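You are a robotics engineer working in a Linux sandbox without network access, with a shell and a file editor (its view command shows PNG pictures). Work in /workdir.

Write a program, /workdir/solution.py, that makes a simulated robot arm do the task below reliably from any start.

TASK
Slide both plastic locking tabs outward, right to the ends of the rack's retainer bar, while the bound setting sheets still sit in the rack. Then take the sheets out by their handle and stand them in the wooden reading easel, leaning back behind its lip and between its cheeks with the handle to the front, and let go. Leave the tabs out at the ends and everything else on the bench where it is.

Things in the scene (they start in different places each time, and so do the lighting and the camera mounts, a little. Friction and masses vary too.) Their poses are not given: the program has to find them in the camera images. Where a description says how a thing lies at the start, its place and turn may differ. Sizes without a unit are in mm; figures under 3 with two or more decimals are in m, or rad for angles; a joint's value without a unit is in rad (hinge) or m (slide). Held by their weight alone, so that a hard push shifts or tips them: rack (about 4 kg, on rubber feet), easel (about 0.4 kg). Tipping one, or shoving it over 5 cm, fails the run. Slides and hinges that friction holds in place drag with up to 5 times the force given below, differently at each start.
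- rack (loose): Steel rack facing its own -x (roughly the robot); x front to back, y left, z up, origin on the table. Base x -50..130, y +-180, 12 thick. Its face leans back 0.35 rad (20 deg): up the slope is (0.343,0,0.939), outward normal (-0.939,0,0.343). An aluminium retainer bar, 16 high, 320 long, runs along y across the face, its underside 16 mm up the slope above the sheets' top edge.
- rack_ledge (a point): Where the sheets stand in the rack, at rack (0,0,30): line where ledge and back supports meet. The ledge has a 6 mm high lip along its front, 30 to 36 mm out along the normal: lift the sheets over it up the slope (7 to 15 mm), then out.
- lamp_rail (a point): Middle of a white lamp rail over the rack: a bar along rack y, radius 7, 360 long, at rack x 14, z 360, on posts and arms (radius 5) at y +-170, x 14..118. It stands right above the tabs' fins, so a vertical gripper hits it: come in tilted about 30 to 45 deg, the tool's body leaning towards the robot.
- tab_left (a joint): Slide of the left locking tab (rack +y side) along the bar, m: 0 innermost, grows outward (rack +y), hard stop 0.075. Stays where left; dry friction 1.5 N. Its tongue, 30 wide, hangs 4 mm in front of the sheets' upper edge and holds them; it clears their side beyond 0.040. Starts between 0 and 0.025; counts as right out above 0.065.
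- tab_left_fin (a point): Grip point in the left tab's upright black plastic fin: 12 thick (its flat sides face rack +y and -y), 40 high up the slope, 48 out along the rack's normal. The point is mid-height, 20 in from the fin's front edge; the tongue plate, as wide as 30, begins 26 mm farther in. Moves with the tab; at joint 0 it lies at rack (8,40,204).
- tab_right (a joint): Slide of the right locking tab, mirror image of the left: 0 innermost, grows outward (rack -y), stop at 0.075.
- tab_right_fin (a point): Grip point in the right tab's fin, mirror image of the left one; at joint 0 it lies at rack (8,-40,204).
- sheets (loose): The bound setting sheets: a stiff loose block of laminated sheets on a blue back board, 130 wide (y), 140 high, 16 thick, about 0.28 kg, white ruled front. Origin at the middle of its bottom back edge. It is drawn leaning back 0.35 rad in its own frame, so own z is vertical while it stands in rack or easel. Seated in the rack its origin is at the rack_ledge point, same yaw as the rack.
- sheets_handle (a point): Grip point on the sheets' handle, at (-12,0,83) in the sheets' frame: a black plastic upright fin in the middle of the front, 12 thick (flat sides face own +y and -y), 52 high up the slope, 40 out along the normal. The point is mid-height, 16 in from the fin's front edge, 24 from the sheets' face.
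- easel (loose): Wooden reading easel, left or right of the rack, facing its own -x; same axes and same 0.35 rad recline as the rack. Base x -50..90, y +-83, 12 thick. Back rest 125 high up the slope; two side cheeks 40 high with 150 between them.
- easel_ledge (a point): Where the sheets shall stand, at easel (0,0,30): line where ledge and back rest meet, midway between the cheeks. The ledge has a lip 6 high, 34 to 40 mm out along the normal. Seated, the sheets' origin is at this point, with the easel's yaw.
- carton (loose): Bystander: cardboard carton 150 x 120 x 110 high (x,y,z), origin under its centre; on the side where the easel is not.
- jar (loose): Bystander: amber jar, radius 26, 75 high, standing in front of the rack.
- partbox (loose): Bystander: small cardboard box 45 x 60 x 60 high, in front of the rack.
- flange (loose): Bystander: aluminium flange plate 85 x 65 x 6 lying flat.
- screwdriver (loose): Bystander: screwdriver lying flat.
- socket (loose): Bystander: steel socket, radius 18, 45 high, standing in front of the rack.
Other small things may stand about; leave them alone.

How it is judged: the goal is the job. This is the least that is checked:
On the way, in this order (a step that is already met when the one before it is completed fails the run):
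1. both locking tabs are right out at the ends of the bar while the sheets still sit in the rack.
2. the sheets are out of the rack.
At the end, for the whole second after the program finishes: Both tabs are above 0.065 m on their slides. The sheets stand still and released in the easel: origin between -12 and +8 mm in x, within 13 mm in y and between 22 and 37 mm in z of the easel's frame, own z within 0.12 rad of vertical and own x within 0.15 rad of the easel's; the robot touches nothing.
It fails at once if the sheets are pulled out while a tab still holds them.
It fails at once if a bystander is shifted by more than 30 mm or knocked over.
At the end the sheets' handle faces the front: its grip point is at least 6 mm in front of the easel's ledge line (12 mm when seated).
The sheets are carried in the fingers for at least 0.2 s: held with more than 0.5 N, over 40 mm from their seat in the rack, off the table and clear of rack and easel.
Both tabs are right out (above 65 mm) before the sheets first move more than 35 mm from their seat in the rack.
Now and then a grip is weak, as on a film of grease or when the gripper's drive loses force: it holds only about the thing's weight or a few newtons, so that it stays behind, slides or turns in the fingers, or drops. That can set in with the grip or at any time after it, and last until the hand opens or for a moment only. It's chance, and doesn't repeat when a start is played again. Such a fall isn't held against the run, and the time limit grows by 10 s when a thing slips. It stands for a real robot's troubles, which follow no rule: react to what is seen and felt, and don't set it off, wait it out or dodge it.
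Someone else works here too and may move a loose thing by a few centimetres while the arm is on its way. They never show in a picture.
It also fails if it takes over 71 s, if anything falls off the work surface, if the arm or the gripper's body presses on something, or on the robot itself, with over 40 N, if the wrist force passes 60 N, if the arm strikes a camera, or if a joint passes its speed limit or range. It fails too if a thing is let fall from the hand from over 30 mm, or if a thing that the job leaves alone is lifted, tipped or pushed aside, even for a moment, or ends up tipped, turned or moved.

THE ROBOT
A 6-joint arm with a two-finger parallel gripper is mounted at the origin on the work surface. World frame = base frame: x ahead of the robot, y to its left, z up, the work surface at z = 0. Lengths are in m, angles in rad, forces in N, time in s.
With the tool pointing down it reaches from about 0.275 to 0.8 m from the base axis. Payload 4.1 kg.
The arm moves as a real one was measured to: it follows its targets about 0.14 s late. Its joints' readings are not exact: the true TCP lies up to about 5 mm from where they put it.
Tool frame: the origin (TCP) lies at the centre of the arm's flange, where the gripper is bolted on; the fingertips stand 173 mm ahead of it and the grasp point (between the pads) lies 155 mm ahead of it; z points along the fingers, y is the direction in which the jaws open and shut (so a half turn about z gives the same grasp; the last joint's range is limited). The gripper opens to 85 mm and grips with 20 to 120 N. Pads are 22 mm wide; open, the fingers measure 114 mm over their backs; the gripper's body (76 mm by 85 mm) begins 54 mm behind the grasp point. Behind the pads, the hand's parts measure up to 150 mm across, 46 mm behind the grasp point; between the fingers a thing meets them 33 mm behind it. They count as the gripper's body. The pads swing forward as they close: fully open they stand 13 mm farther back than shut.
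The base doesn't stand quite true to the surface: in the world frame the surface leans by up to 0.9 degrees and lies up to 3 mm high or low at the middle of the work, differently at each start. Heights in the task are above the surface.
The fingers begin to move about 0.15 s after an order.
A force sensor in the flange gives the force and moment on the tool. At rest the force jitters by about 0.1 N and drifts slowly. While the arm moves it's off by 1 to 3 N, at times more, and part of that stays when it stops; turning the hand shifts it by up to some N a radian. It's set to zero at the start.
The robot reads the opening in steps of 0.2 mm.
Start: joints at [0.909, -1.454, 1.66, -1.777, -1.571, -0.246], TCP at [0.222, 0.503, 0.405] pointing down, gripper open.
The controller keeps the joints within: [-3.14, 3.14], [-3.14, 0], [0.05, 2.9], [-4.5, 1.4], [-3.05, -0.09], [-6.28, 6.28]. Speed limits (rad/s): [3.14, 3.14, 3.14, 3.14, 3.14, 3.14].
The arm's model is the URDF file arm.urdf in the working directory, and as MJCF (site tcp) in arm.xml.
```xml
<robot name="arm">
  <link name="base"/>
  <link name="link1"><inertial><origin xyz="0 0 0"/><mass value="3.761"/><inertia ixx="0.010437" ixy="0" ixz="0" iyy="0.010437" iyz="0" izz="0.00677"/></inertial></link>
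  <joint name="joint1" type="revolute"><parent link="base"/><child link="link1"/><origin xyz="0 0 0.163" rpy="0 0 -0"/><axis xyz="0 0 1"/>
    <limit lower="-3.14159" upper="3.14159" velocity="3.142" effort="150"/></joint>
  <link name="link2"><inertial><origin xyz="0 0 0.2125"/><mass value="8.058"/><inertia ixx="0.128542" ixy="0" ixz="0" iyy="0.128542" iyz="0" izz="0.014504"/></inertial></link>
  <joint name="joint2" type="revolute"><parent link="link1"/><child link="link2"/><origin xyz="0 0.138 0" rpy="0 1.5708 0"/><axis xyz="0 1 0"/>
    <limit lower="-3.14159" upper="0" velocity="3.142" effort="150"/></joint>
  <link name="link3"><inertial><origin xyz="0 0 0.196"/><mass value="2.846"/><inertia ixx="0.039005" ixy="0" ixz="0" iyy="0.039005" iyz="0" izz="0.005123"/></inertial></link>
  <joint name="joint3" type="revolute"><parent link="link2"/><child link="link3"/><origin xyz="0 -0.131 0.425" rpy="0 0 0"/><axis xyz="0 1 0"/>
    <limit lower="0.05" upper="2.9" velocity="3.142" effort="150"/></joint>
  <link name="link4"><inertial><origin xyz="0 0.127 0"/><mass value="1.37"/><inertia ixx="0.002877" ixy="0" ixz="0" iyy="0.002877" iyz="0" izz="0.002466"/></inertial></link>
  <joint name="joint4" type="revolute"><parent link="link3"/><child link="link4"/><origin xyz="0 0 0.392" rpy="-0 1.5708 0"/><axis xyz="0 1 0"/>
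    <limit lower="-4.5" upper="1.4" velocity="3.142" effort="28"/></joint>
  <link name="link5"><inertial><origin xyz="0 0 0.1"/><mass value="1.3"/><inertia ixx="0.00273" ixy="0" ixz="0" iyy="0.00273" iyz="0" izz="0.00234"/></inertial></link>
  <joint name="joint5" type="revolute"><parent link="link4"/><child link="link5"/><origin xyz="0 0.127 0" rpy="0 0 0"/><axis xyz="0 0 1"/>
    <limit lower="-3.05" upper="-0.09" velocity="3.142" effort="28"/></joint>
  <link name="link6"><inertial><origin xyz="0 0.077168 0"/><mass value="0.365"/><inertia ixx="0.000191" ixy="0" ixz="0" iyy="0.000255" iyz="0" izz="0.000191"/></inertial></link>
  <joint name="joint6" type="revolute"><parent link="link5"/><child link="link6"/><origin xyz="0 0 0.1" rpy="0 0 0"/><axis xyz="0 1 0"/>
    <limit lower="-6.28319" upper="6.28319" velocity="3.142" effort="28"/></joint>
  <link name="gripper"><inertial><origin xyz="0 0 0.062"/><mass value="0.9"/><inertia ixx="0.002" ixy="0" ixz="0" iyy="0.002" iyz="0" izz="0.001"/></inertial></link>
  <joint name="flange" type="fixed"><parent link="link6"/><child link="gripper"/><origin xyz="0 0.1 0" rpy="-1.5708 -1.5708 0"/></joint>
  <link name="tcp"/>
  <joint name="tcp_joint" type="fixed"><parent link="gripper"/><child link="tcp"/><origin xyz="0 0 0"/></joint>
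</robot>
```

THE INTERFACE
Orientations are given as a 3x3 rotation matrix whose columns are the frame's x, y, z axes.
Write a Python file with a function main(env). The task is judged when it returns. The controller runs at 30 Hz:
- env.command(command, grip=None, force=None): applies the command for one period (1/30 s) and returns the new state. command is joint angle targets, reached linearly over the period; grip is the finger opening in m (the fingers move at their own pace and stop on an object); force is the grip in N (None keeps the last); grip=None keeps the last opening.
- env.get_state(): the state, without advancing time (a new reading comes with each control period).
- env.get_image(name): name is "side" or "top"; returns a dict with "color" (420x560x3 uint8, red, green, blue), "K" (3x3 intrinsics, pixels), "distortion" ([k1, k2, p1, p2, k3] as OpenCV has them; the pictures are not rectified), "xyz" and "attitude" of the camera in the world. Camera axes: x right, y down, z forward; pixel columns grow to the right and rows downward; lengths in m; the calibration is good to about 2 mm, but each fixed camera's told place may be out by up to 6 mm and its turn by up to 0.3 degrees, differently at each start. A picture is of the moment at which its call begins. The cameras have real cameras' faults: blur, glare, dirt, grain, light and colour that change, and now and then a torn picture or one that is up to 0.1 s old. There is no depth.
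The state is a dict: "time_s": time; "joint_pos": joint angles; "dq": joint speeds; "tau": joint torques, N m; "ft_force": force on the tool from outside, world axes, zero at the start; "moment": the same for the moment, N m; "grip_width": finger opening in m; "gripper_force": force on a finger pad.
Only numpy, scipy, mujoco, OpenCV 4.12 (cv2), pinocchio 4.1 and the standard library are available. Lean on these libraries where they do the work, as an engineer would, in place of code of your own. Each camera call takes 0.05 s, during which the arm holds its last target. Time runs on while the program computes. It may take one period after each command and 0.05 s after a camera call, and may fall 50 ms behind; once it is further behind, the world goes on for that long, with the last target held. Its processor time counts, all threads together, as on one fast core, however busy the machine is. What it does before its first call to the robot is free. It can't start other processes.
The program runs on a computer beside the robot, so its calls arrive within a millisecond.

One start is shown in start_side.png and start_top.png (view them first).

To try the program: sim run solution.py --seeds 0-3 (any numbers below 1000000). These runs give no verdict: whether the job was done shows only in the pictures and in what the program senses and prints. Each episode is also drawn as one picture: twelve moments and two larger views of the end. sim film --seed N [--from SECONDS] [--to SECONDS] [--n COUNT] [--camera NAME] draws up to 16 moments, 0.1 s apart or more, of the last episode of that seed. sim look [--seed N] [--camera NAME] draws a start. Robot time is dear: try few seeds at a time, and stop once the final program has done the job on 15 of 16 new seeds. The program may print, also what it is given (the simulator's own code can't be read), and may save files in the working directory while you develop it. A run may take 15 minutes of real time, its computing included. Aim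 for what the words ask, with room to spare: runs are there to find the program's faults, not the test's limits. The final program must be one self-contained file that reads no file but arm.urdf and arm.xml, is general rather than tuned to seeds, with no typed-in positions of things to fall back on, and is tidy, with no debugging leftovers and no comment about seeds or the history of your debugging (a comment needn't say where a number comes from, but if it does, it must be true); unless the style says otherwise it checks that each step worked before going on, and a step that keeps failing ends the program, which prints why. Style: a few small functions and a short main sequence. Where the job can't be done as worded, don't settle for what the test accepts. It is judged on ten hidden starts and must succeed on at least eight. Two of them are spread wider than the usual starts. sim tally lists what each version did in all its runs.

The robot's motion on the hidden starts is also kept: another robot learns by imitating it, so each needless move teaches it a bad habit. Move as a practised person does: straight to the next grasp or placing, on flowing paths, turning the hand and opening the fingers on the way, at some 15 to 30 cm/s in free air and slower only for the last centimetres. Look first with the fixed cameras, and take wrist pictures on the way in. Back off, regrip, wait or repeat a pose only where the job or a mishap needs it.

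```bash
cd /workdir; ls -la; cat arm.xml; sim --help; nproc
```

View /workdir/start_side.png

View /workdir/start_top.png

```text
total 508
drwxr-xr-x  3 agent agent   4096 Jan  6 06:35 .
drwxr-xr-x 23 root  root    4096 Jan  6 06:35 ..
-rw-r--r--  1 agent agent   2848 Jan  1  1970 arm.urdf
-rw-r--r--  1 agent agent   1903 Jan  1  1970 arm.xml
drwxr-xr-x  2 agent agent   4096 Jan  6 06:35 pics
-rw-r--r--  1 agent agent 251472 Jan  1  1970 start_side.png
-rw-r--r--  1 agent agent 245196 Jan  1  1970 start_top.png
<mujoco model="arm">
  <compiler angle="radian" eulerseq="XYZ"/>
  <worldbody>
    <body name="link1" pos="0 0 0.163" euler="0 0 -0">
      <joint name="joint1" axis="0 0 1" range="-3.14159 3.14159" armature="2.92"/>
      <inertial pos="0 0 0" mass="3.761" fullinertia="0.010437 0.010437 0.00677 0 0 0"/>
      <body name="link2" pos="0 0.138 0" euler="0 1.5708 0">
        <joint name="joint2" axis="0 1 0" range="-3.14159 0" armature="2.92"/>
        <inertial pos="0 0 0.2125" mass="8.058" fullinertia="0.128542 0.128542 0.014504 0 0 0"/>
        <body name="link3" pos="0 -0.131 0.425" euler="0 0 0">
          <joint name="joint3" axis="0 1 0" range="0.05 2.9" armature="2.59"/>
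          <inertial pos="0 0 0.196" mass="2.846" fullinertia="0.039005 0.039005 0.005123 0 0 0"/>
          <body name="link4" pos="0 0 0.392" euler="-0 1.5708 0">
            <joint name="joint4" axis="0 1 0" range="-4.5 1.4" armature="0.302"/>
            <inertial pos="0 0.127 0" mass="1.37" fullinertia="0.002877 0.002877 0.002466 0 0 0"/>
            <body name="link5" pos="0 0.127 0" euler="0 0 0">
              <joint name="joint5" axis="0 0 1" range="-3.05 -0.09" armature="0.297"/>
              <inertial pos="0 0 0.1" mass="1.3" fullinertia="0.00273 0.00273 0.00234 0 0 0"/>
              <body name="link6" pos="0 0 0.1" euler="0 0 0">
                <joint name="joint6" axis="0 1 0" range="-6.28319 6.28319" armature="0.292"/>
                <inertial pos="0 0.077168 0" mass="0.365" fullinertia="0.000191 0.000255 0.000191 0 0 0"/>
                <body name="gripper" pos="0 0.1 0" euler="-1.5708 -1.5708 0">
                  <inertial pos="0 0 0.062" mass="0.9" diaginertia="0.002 0.002 0.001"/>
                  <site name="tcp" pos="0 0 0"/>
                </body>
              </body>
            </body>
          </body>
        </body>
      </body>
    </body>
  </worldbody>
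</mujoco>usage: sim [-h] {run,look,film,tally} ...

positional arguments:
  {run,look,film,tally}

options:
  -h, --help            show this help message and exit
4
```

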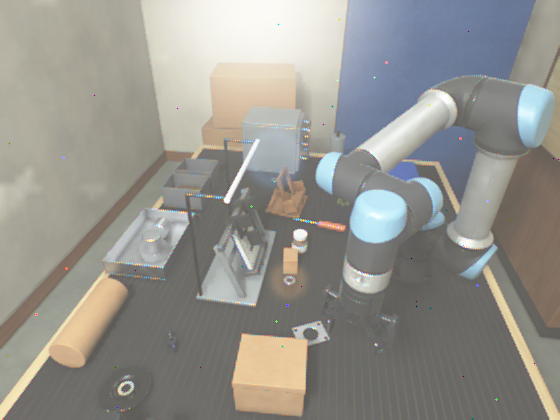

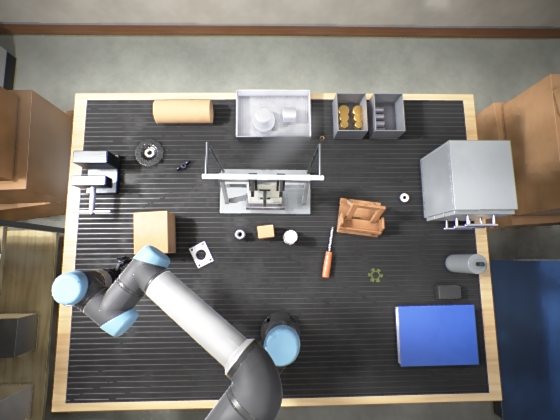

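```bash
cd /workdir; for c in run look film tally; do sim $c --help; done; ls pics; python -c "
import cv2
for n,(x0,y0,x1,y1) in dict(top=(180,130,400,295),side=(170,130,370,320)).items():
    im=cv2.imread(f'start_{n}.png')[y0:y1,x0:x1]
    cv2.imwrite(f'/tmp/{n}.png',cv2.resize(im,None,fx=5,fy=5,interpolation=cv2.INTER_CUBIC))
"; python -c "import matplotlib; print('mpl')"; python --version
```

View /tmp/top.png

View /tmp/side.png

```text
usage: sim run [-h] [--seeds SEEDS] [--film] program

positional arguments:
  program

options:
  -h, --help     show this help message and exit
  --seeds SEEDS
  --film
usage: sim look [-h] [--seed SEED] [--camera CAMERA]

options:
  -h, --help       show this help message and exit
  --seed SEED
  --camera CAMERA
usage: sim film [-h] [--seed SEED] [--from START] [--to STOP] [--n N]
                [--camera CAMERA]

options:
  -h, --help       show this help message and exit
  --seed SEED
  --from START
  --to STOP
  --n N
  --camera CAMERA
usage: sim tally [-h] [program]

positional arguments:
  program

options:
  -h, --help  show this help message and exit
Python 3.13.15
Traceback (most recent call last):
  File "<string>", line 1, in <module>
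    import matplotlib; print('mpl')
    ^^^^^^^^^^^^^^^^^
ModuleNotFoundError: No module named 'matplotlib'
```

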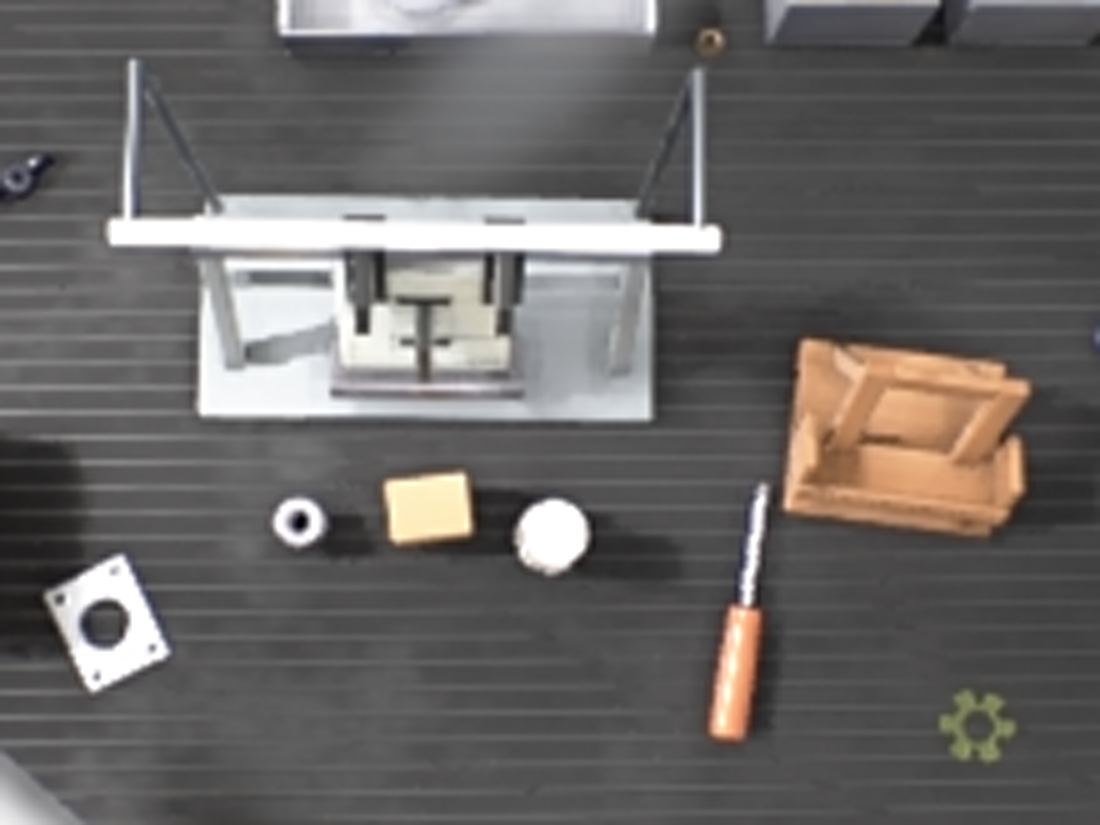

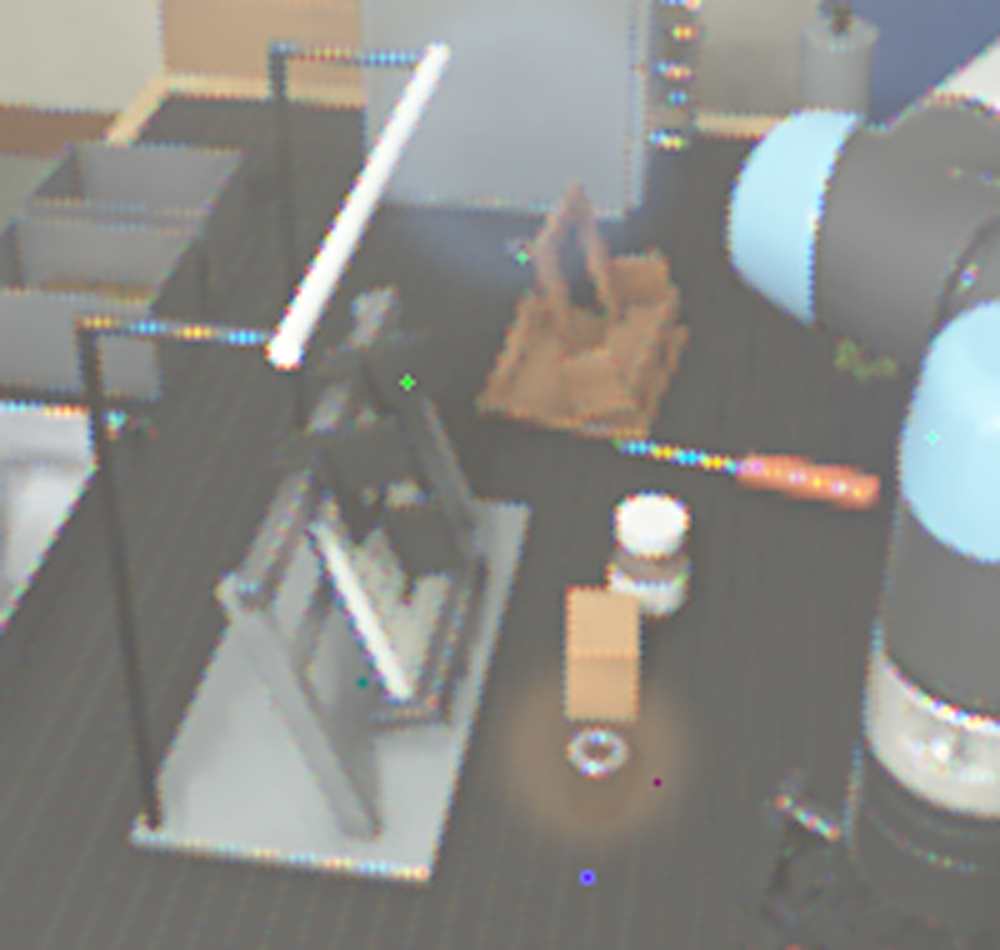

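```bash
cd /workdir; mkdir -p data; cat > cap.py <<'E'
import pickle, time, os, numpy as np
def main(env):
    out={'side':[], 'top':[]}
    for i in range(4):
        for n in out: out[n].append(env.get_image(n))
    s=env.get_state(); out['state']=s
    k=len(os.listdir('data'))
    t=out['top'][0]
    name='data/cap_%d.pkl'%int(time.time()*1000)
    pickle.dump(out,open(name,'wb'))
    np.set_printoptions(precision=4,suppress=True)
    print(name,s)
    for n in ('side','top'):
        print({k:v for k,v in out[n][0].items() if k!='color'})
E
time sim run cap.py --seeds 0-3; ls data pics; sim look --seed 1; sim look --seed 1 --camera foo
```

```text
seed 0: ran (1.7 s)
  peaks (forces smoothed over 0.04 s; joint_speed as a share of its limit): {'wrist_N': 0.02, 'joint_speed': 0.0}
  printed:
    data/cap_1799217418608.pkl {'time_s': 0.4, 'joint_pos': array([ 0.9089, -1.4535,  1.66  , -1.7773, -1.5708, -0.2461]), 'dq': array([ 0.0002, -0.0002, -0.0001, -0.0001,  0.0008, -0.0001]), 'tau': array([ -0.0584, -28.1579, -22.6752,  -2.4938,  -0.0297,  -0.0021]), 'ft_force': array([0.1079, 0.1485, 0.1591]), 'moment': array([-0.0046,  0.0017,  0.0059]), 'gripper_force': 0.0, 'grip_width': 0.085407}
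    {'K': array([[375.48  ,   0.    , 279.4038],
           [  0.    , 375.48  , 208.1306],
           [  0.    ,   0.    ,   1.    ]]), 'distortion': array([0., 0., 0., 0., 0.]), 'xyz': array([0.297 , 0.9541, 0.8391]), 'attitude': array([[-0.9876, -0.0985,  0.1223],
           [-0.1562,  0.5356, -0.8299],
           [ 0.0162, -0.8387, -0.5443]])}
    {'K': array([[341.2937,   0.    , 281.1888],
           [  0.    , 340.9525, 210.3487],
           [  0.    ,   0.    ,   1.    ]]), 'distortion': array([-0.0533,  0.0613,  0.0001,  0.0002, -0.0203]), 'xyz': array([ 0.2621, -0.0047,  1.3468]), 'attitude': array([[-0.0073, -0.9883,  0.1521],
           [-1.    ,  0.0082,  0.0053],
           [-0.0065, -0.1521, -0.9883]])}
seed 1: ran (1.7 s)
  peaks (forces smoothed over 0.04 s; joint_speed as a share of its limit): {'wrist_N': 0.02, 'joint_speed': 0.0}
  printed:
    data/cap_1799217418422.pkl {'time_s': 0.4, 'joint_pos': array([ 0.9089, -1.4535,  1.66  , -1.7773, -1.5708, -0.2461]), 'dq': array([-0.0004,  0.0002, -0.0001, -0.0002, -0.0006,  0.0002]), 'tau': array([ -0.3679, -27.5576, -22.7287,  -2.5248,  -0.0264,   0.0278]), 'ft_force': array([ 0.2743,  0.0378, -0.0929]), 'moment': array([-0.0006,  0.0035,  0.0005]), 'gripper_force': 0.0, 'grip_width': 0.085407}
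    {'K': array([[375.48  ,   0.    , 279.4038],
           [  0.    , 375.48  , 208.1306],
           [  0.    ,   0.    ,   1.    ]]), 'distortion': array([0., 0., 0., 0., 0.]), 'xyz': array([0.3068, 0.9761, 0.8435]), 'attitude': array([[-0.9916, -0.0656,  0.1116],
           [-0.1293,  0.541 , -0.831 ],
           [-0.0059, -0.8384, -0.545 ]])}
    {'K': array([[341.2937,   0.    , 281.1888],
           [  0.    , 340.9525, 210.3487],
           [  0.    ,   0.    ,   1.    ]]), 'distortion': array([-0.0533,  0.0613,  0.0001,  0.0002, -0.0203]), 'xyz': array([0.2612, 0.0183, 1.3673]), 'attitude': array([[-0.02  , -0.9887,  0.1488],
           [-0.9998,  0.0202, -0.0001],
           [-0.0029, -0.1488, -0.9889]])}
seed 2: ran (1.7 s)
  peaks (forces smoothed over 0.04 s; joint_speed as a share of its limit): {'wrist_N': 0.02, 'joint_speed': 0.0}
  printed:
    data/cap_1799217418355.pkl {'time_s': 0.4, 'joint_pos': array([ 0.9089, -1.4535,  1.66  , -1.7773, -1.5708, -0.2461]), 'dq': array([-0.0007, -0.    ,  0.0002, -0.    ,  0.0004,  0.0001]), 'tau': array([  0.0057, -28.2853, -22.601 ,  -2.5033,  -0.0301,  -0.0179]), 'ft_force': array([ 0.2597, -0.1455,  0.1206]), 'moment': array([ 0.003 , -0.0055, -0.0014]), 'gripper_force': 0.0, 'grip_width': 0.085407}
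    {'K': array([[375.48  ,   0.    , 279.4038],
           [  0.    , 375.48  , 208.1306],
           [  0.    ,   0.    ,   1.    ]]), 'distortion': array([0., 0., 0., 0., 0.]), 'xyz': array([0.2903, 0.9703, 0.8737]), 'attitude': array([[-0.9867, -0.0895,  0.1354],
           [-0.1623,  0.5504, -0.819 ],
           [-0.0012, -0.8301, -0.5577]])}
    {'K': array([[341.2937,   0.    , 281.1888],
           [  0.    , 340.9525, 210.3487],
           [  0.    ,   0.    ,   1.    ]]), 'distortion': array([-0.0533,  0.0613,  0.0001,  0.0002, -0.0203]), 'xyz': array([0.252 , 0.0198, 1.3696]), 'attitude': array([[ 0.0144, -0.9872,  0.1591],
           [-0.9998, -0.0169, -0.0144],
           [ 0.0169, -0.1589, -0.9872]])}
seed 3: ran (1.7 s)
  peaks (forces smoothed over 0.04 s; joint_speed as a share of its limit): {'wrist_N': 0.03, 'joint_speed': 0.0}
  printed:
    data/cap_1799217417825.pkl {'time_s': 0.4, 'joint_pos': array([ 0.9089, -1.4535,  1.66  , -1.7773, -1.5708, -0.2461]), 'dq': array([ 0.0003, -0.0003, -0.0003,  0.0003,  0.0001,  0.0006]), 'tau': array([  0.448 , -28.3341, -22.5863,  -2.493 ,   0.0197,   0.0107]), 'ft_force': array([-0.049 , -0.2184,  0.0323]), 'moment': array([ 0.0007, -0.0006,  0.0011]), 'gripper_force': 0.0, 'grip_width': 0.085407}
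    {'K': array([[375.48  ,   0.    , 279.4038],
           [  0.    , 375.48  , 208.1306],
           [  0.    ,   0.    ,   1.    ]]), 'distortion': array([0., 0., 0., 0., 0.]), 'xyz': array([0.264 , 0.9814, 0.8287]), 'attitude': array([[-0.9885, -0.0719,  0.1327],
           [-0.1508,  0.5101, -0.8468],
           [-0.0069, -0.8571, -0.5151]])}
    {'K': array([[341.2937,   0.    , 281.1888],
           [  0.    , 340.9525, 210.3487],
           [  0.    ,   0.    ,   1.    ]]), 'distortion': array([-0.0533,  0.0613,  0.0001,  0.0002, -0.0203]), 'xyz': array([0.2483, 0.0114, 1.3666]), 'attitude': array([[ 0.0234, -0.9897,  0.1412],
           [-0.9997, -0.0216,  0.0144],
           [-0.0112, -0.1415, -0.9899]])}
4 run
data:
cap_1799217417825.pkl
cap_1799217418355.pkl
cap_1799217418422.pkl
cap_1799217418608.pkl

pics:
picture: /workdir/pics/look_1.png

real	0m26.137s
user	0m0.044s
sys	0m0.012s
refused: cameras: side, top
```

```bash
cd /workdir; ls -la pics; cd data; mv cap_1799217418608.pkl s0.pkl; mv cap_1799217418422.pkl s1.pkl; mv cap_1799217418355.pkl s2.pkl; mv cap_1799217417825.pkl s3.pkl; cd ..; python -c "
import cv2,pickle,numpy as np
rows=[]
for i in range(4):
    d=pickle.load(open(f'data/s{i}.pkl','rb'))
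    rows.append(np.hstack([d['top'][0]['color'],d['side'][0]['color']]))
cv2.imwrite('/tmp/a.png',np.vstack(rows)[:,:,::-1])
"
```

View /tmp/a.png

View /workdir/pics/look_1.png

```text
total 328
drwxr-xr-x 2 agent agent   4096 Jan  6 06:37 .
drwxr-xr-x 4 agent agent   4096 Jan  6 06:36 ..
-rw-r--r-- 1 agent agent 327323 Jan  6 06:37 look_1.png
```

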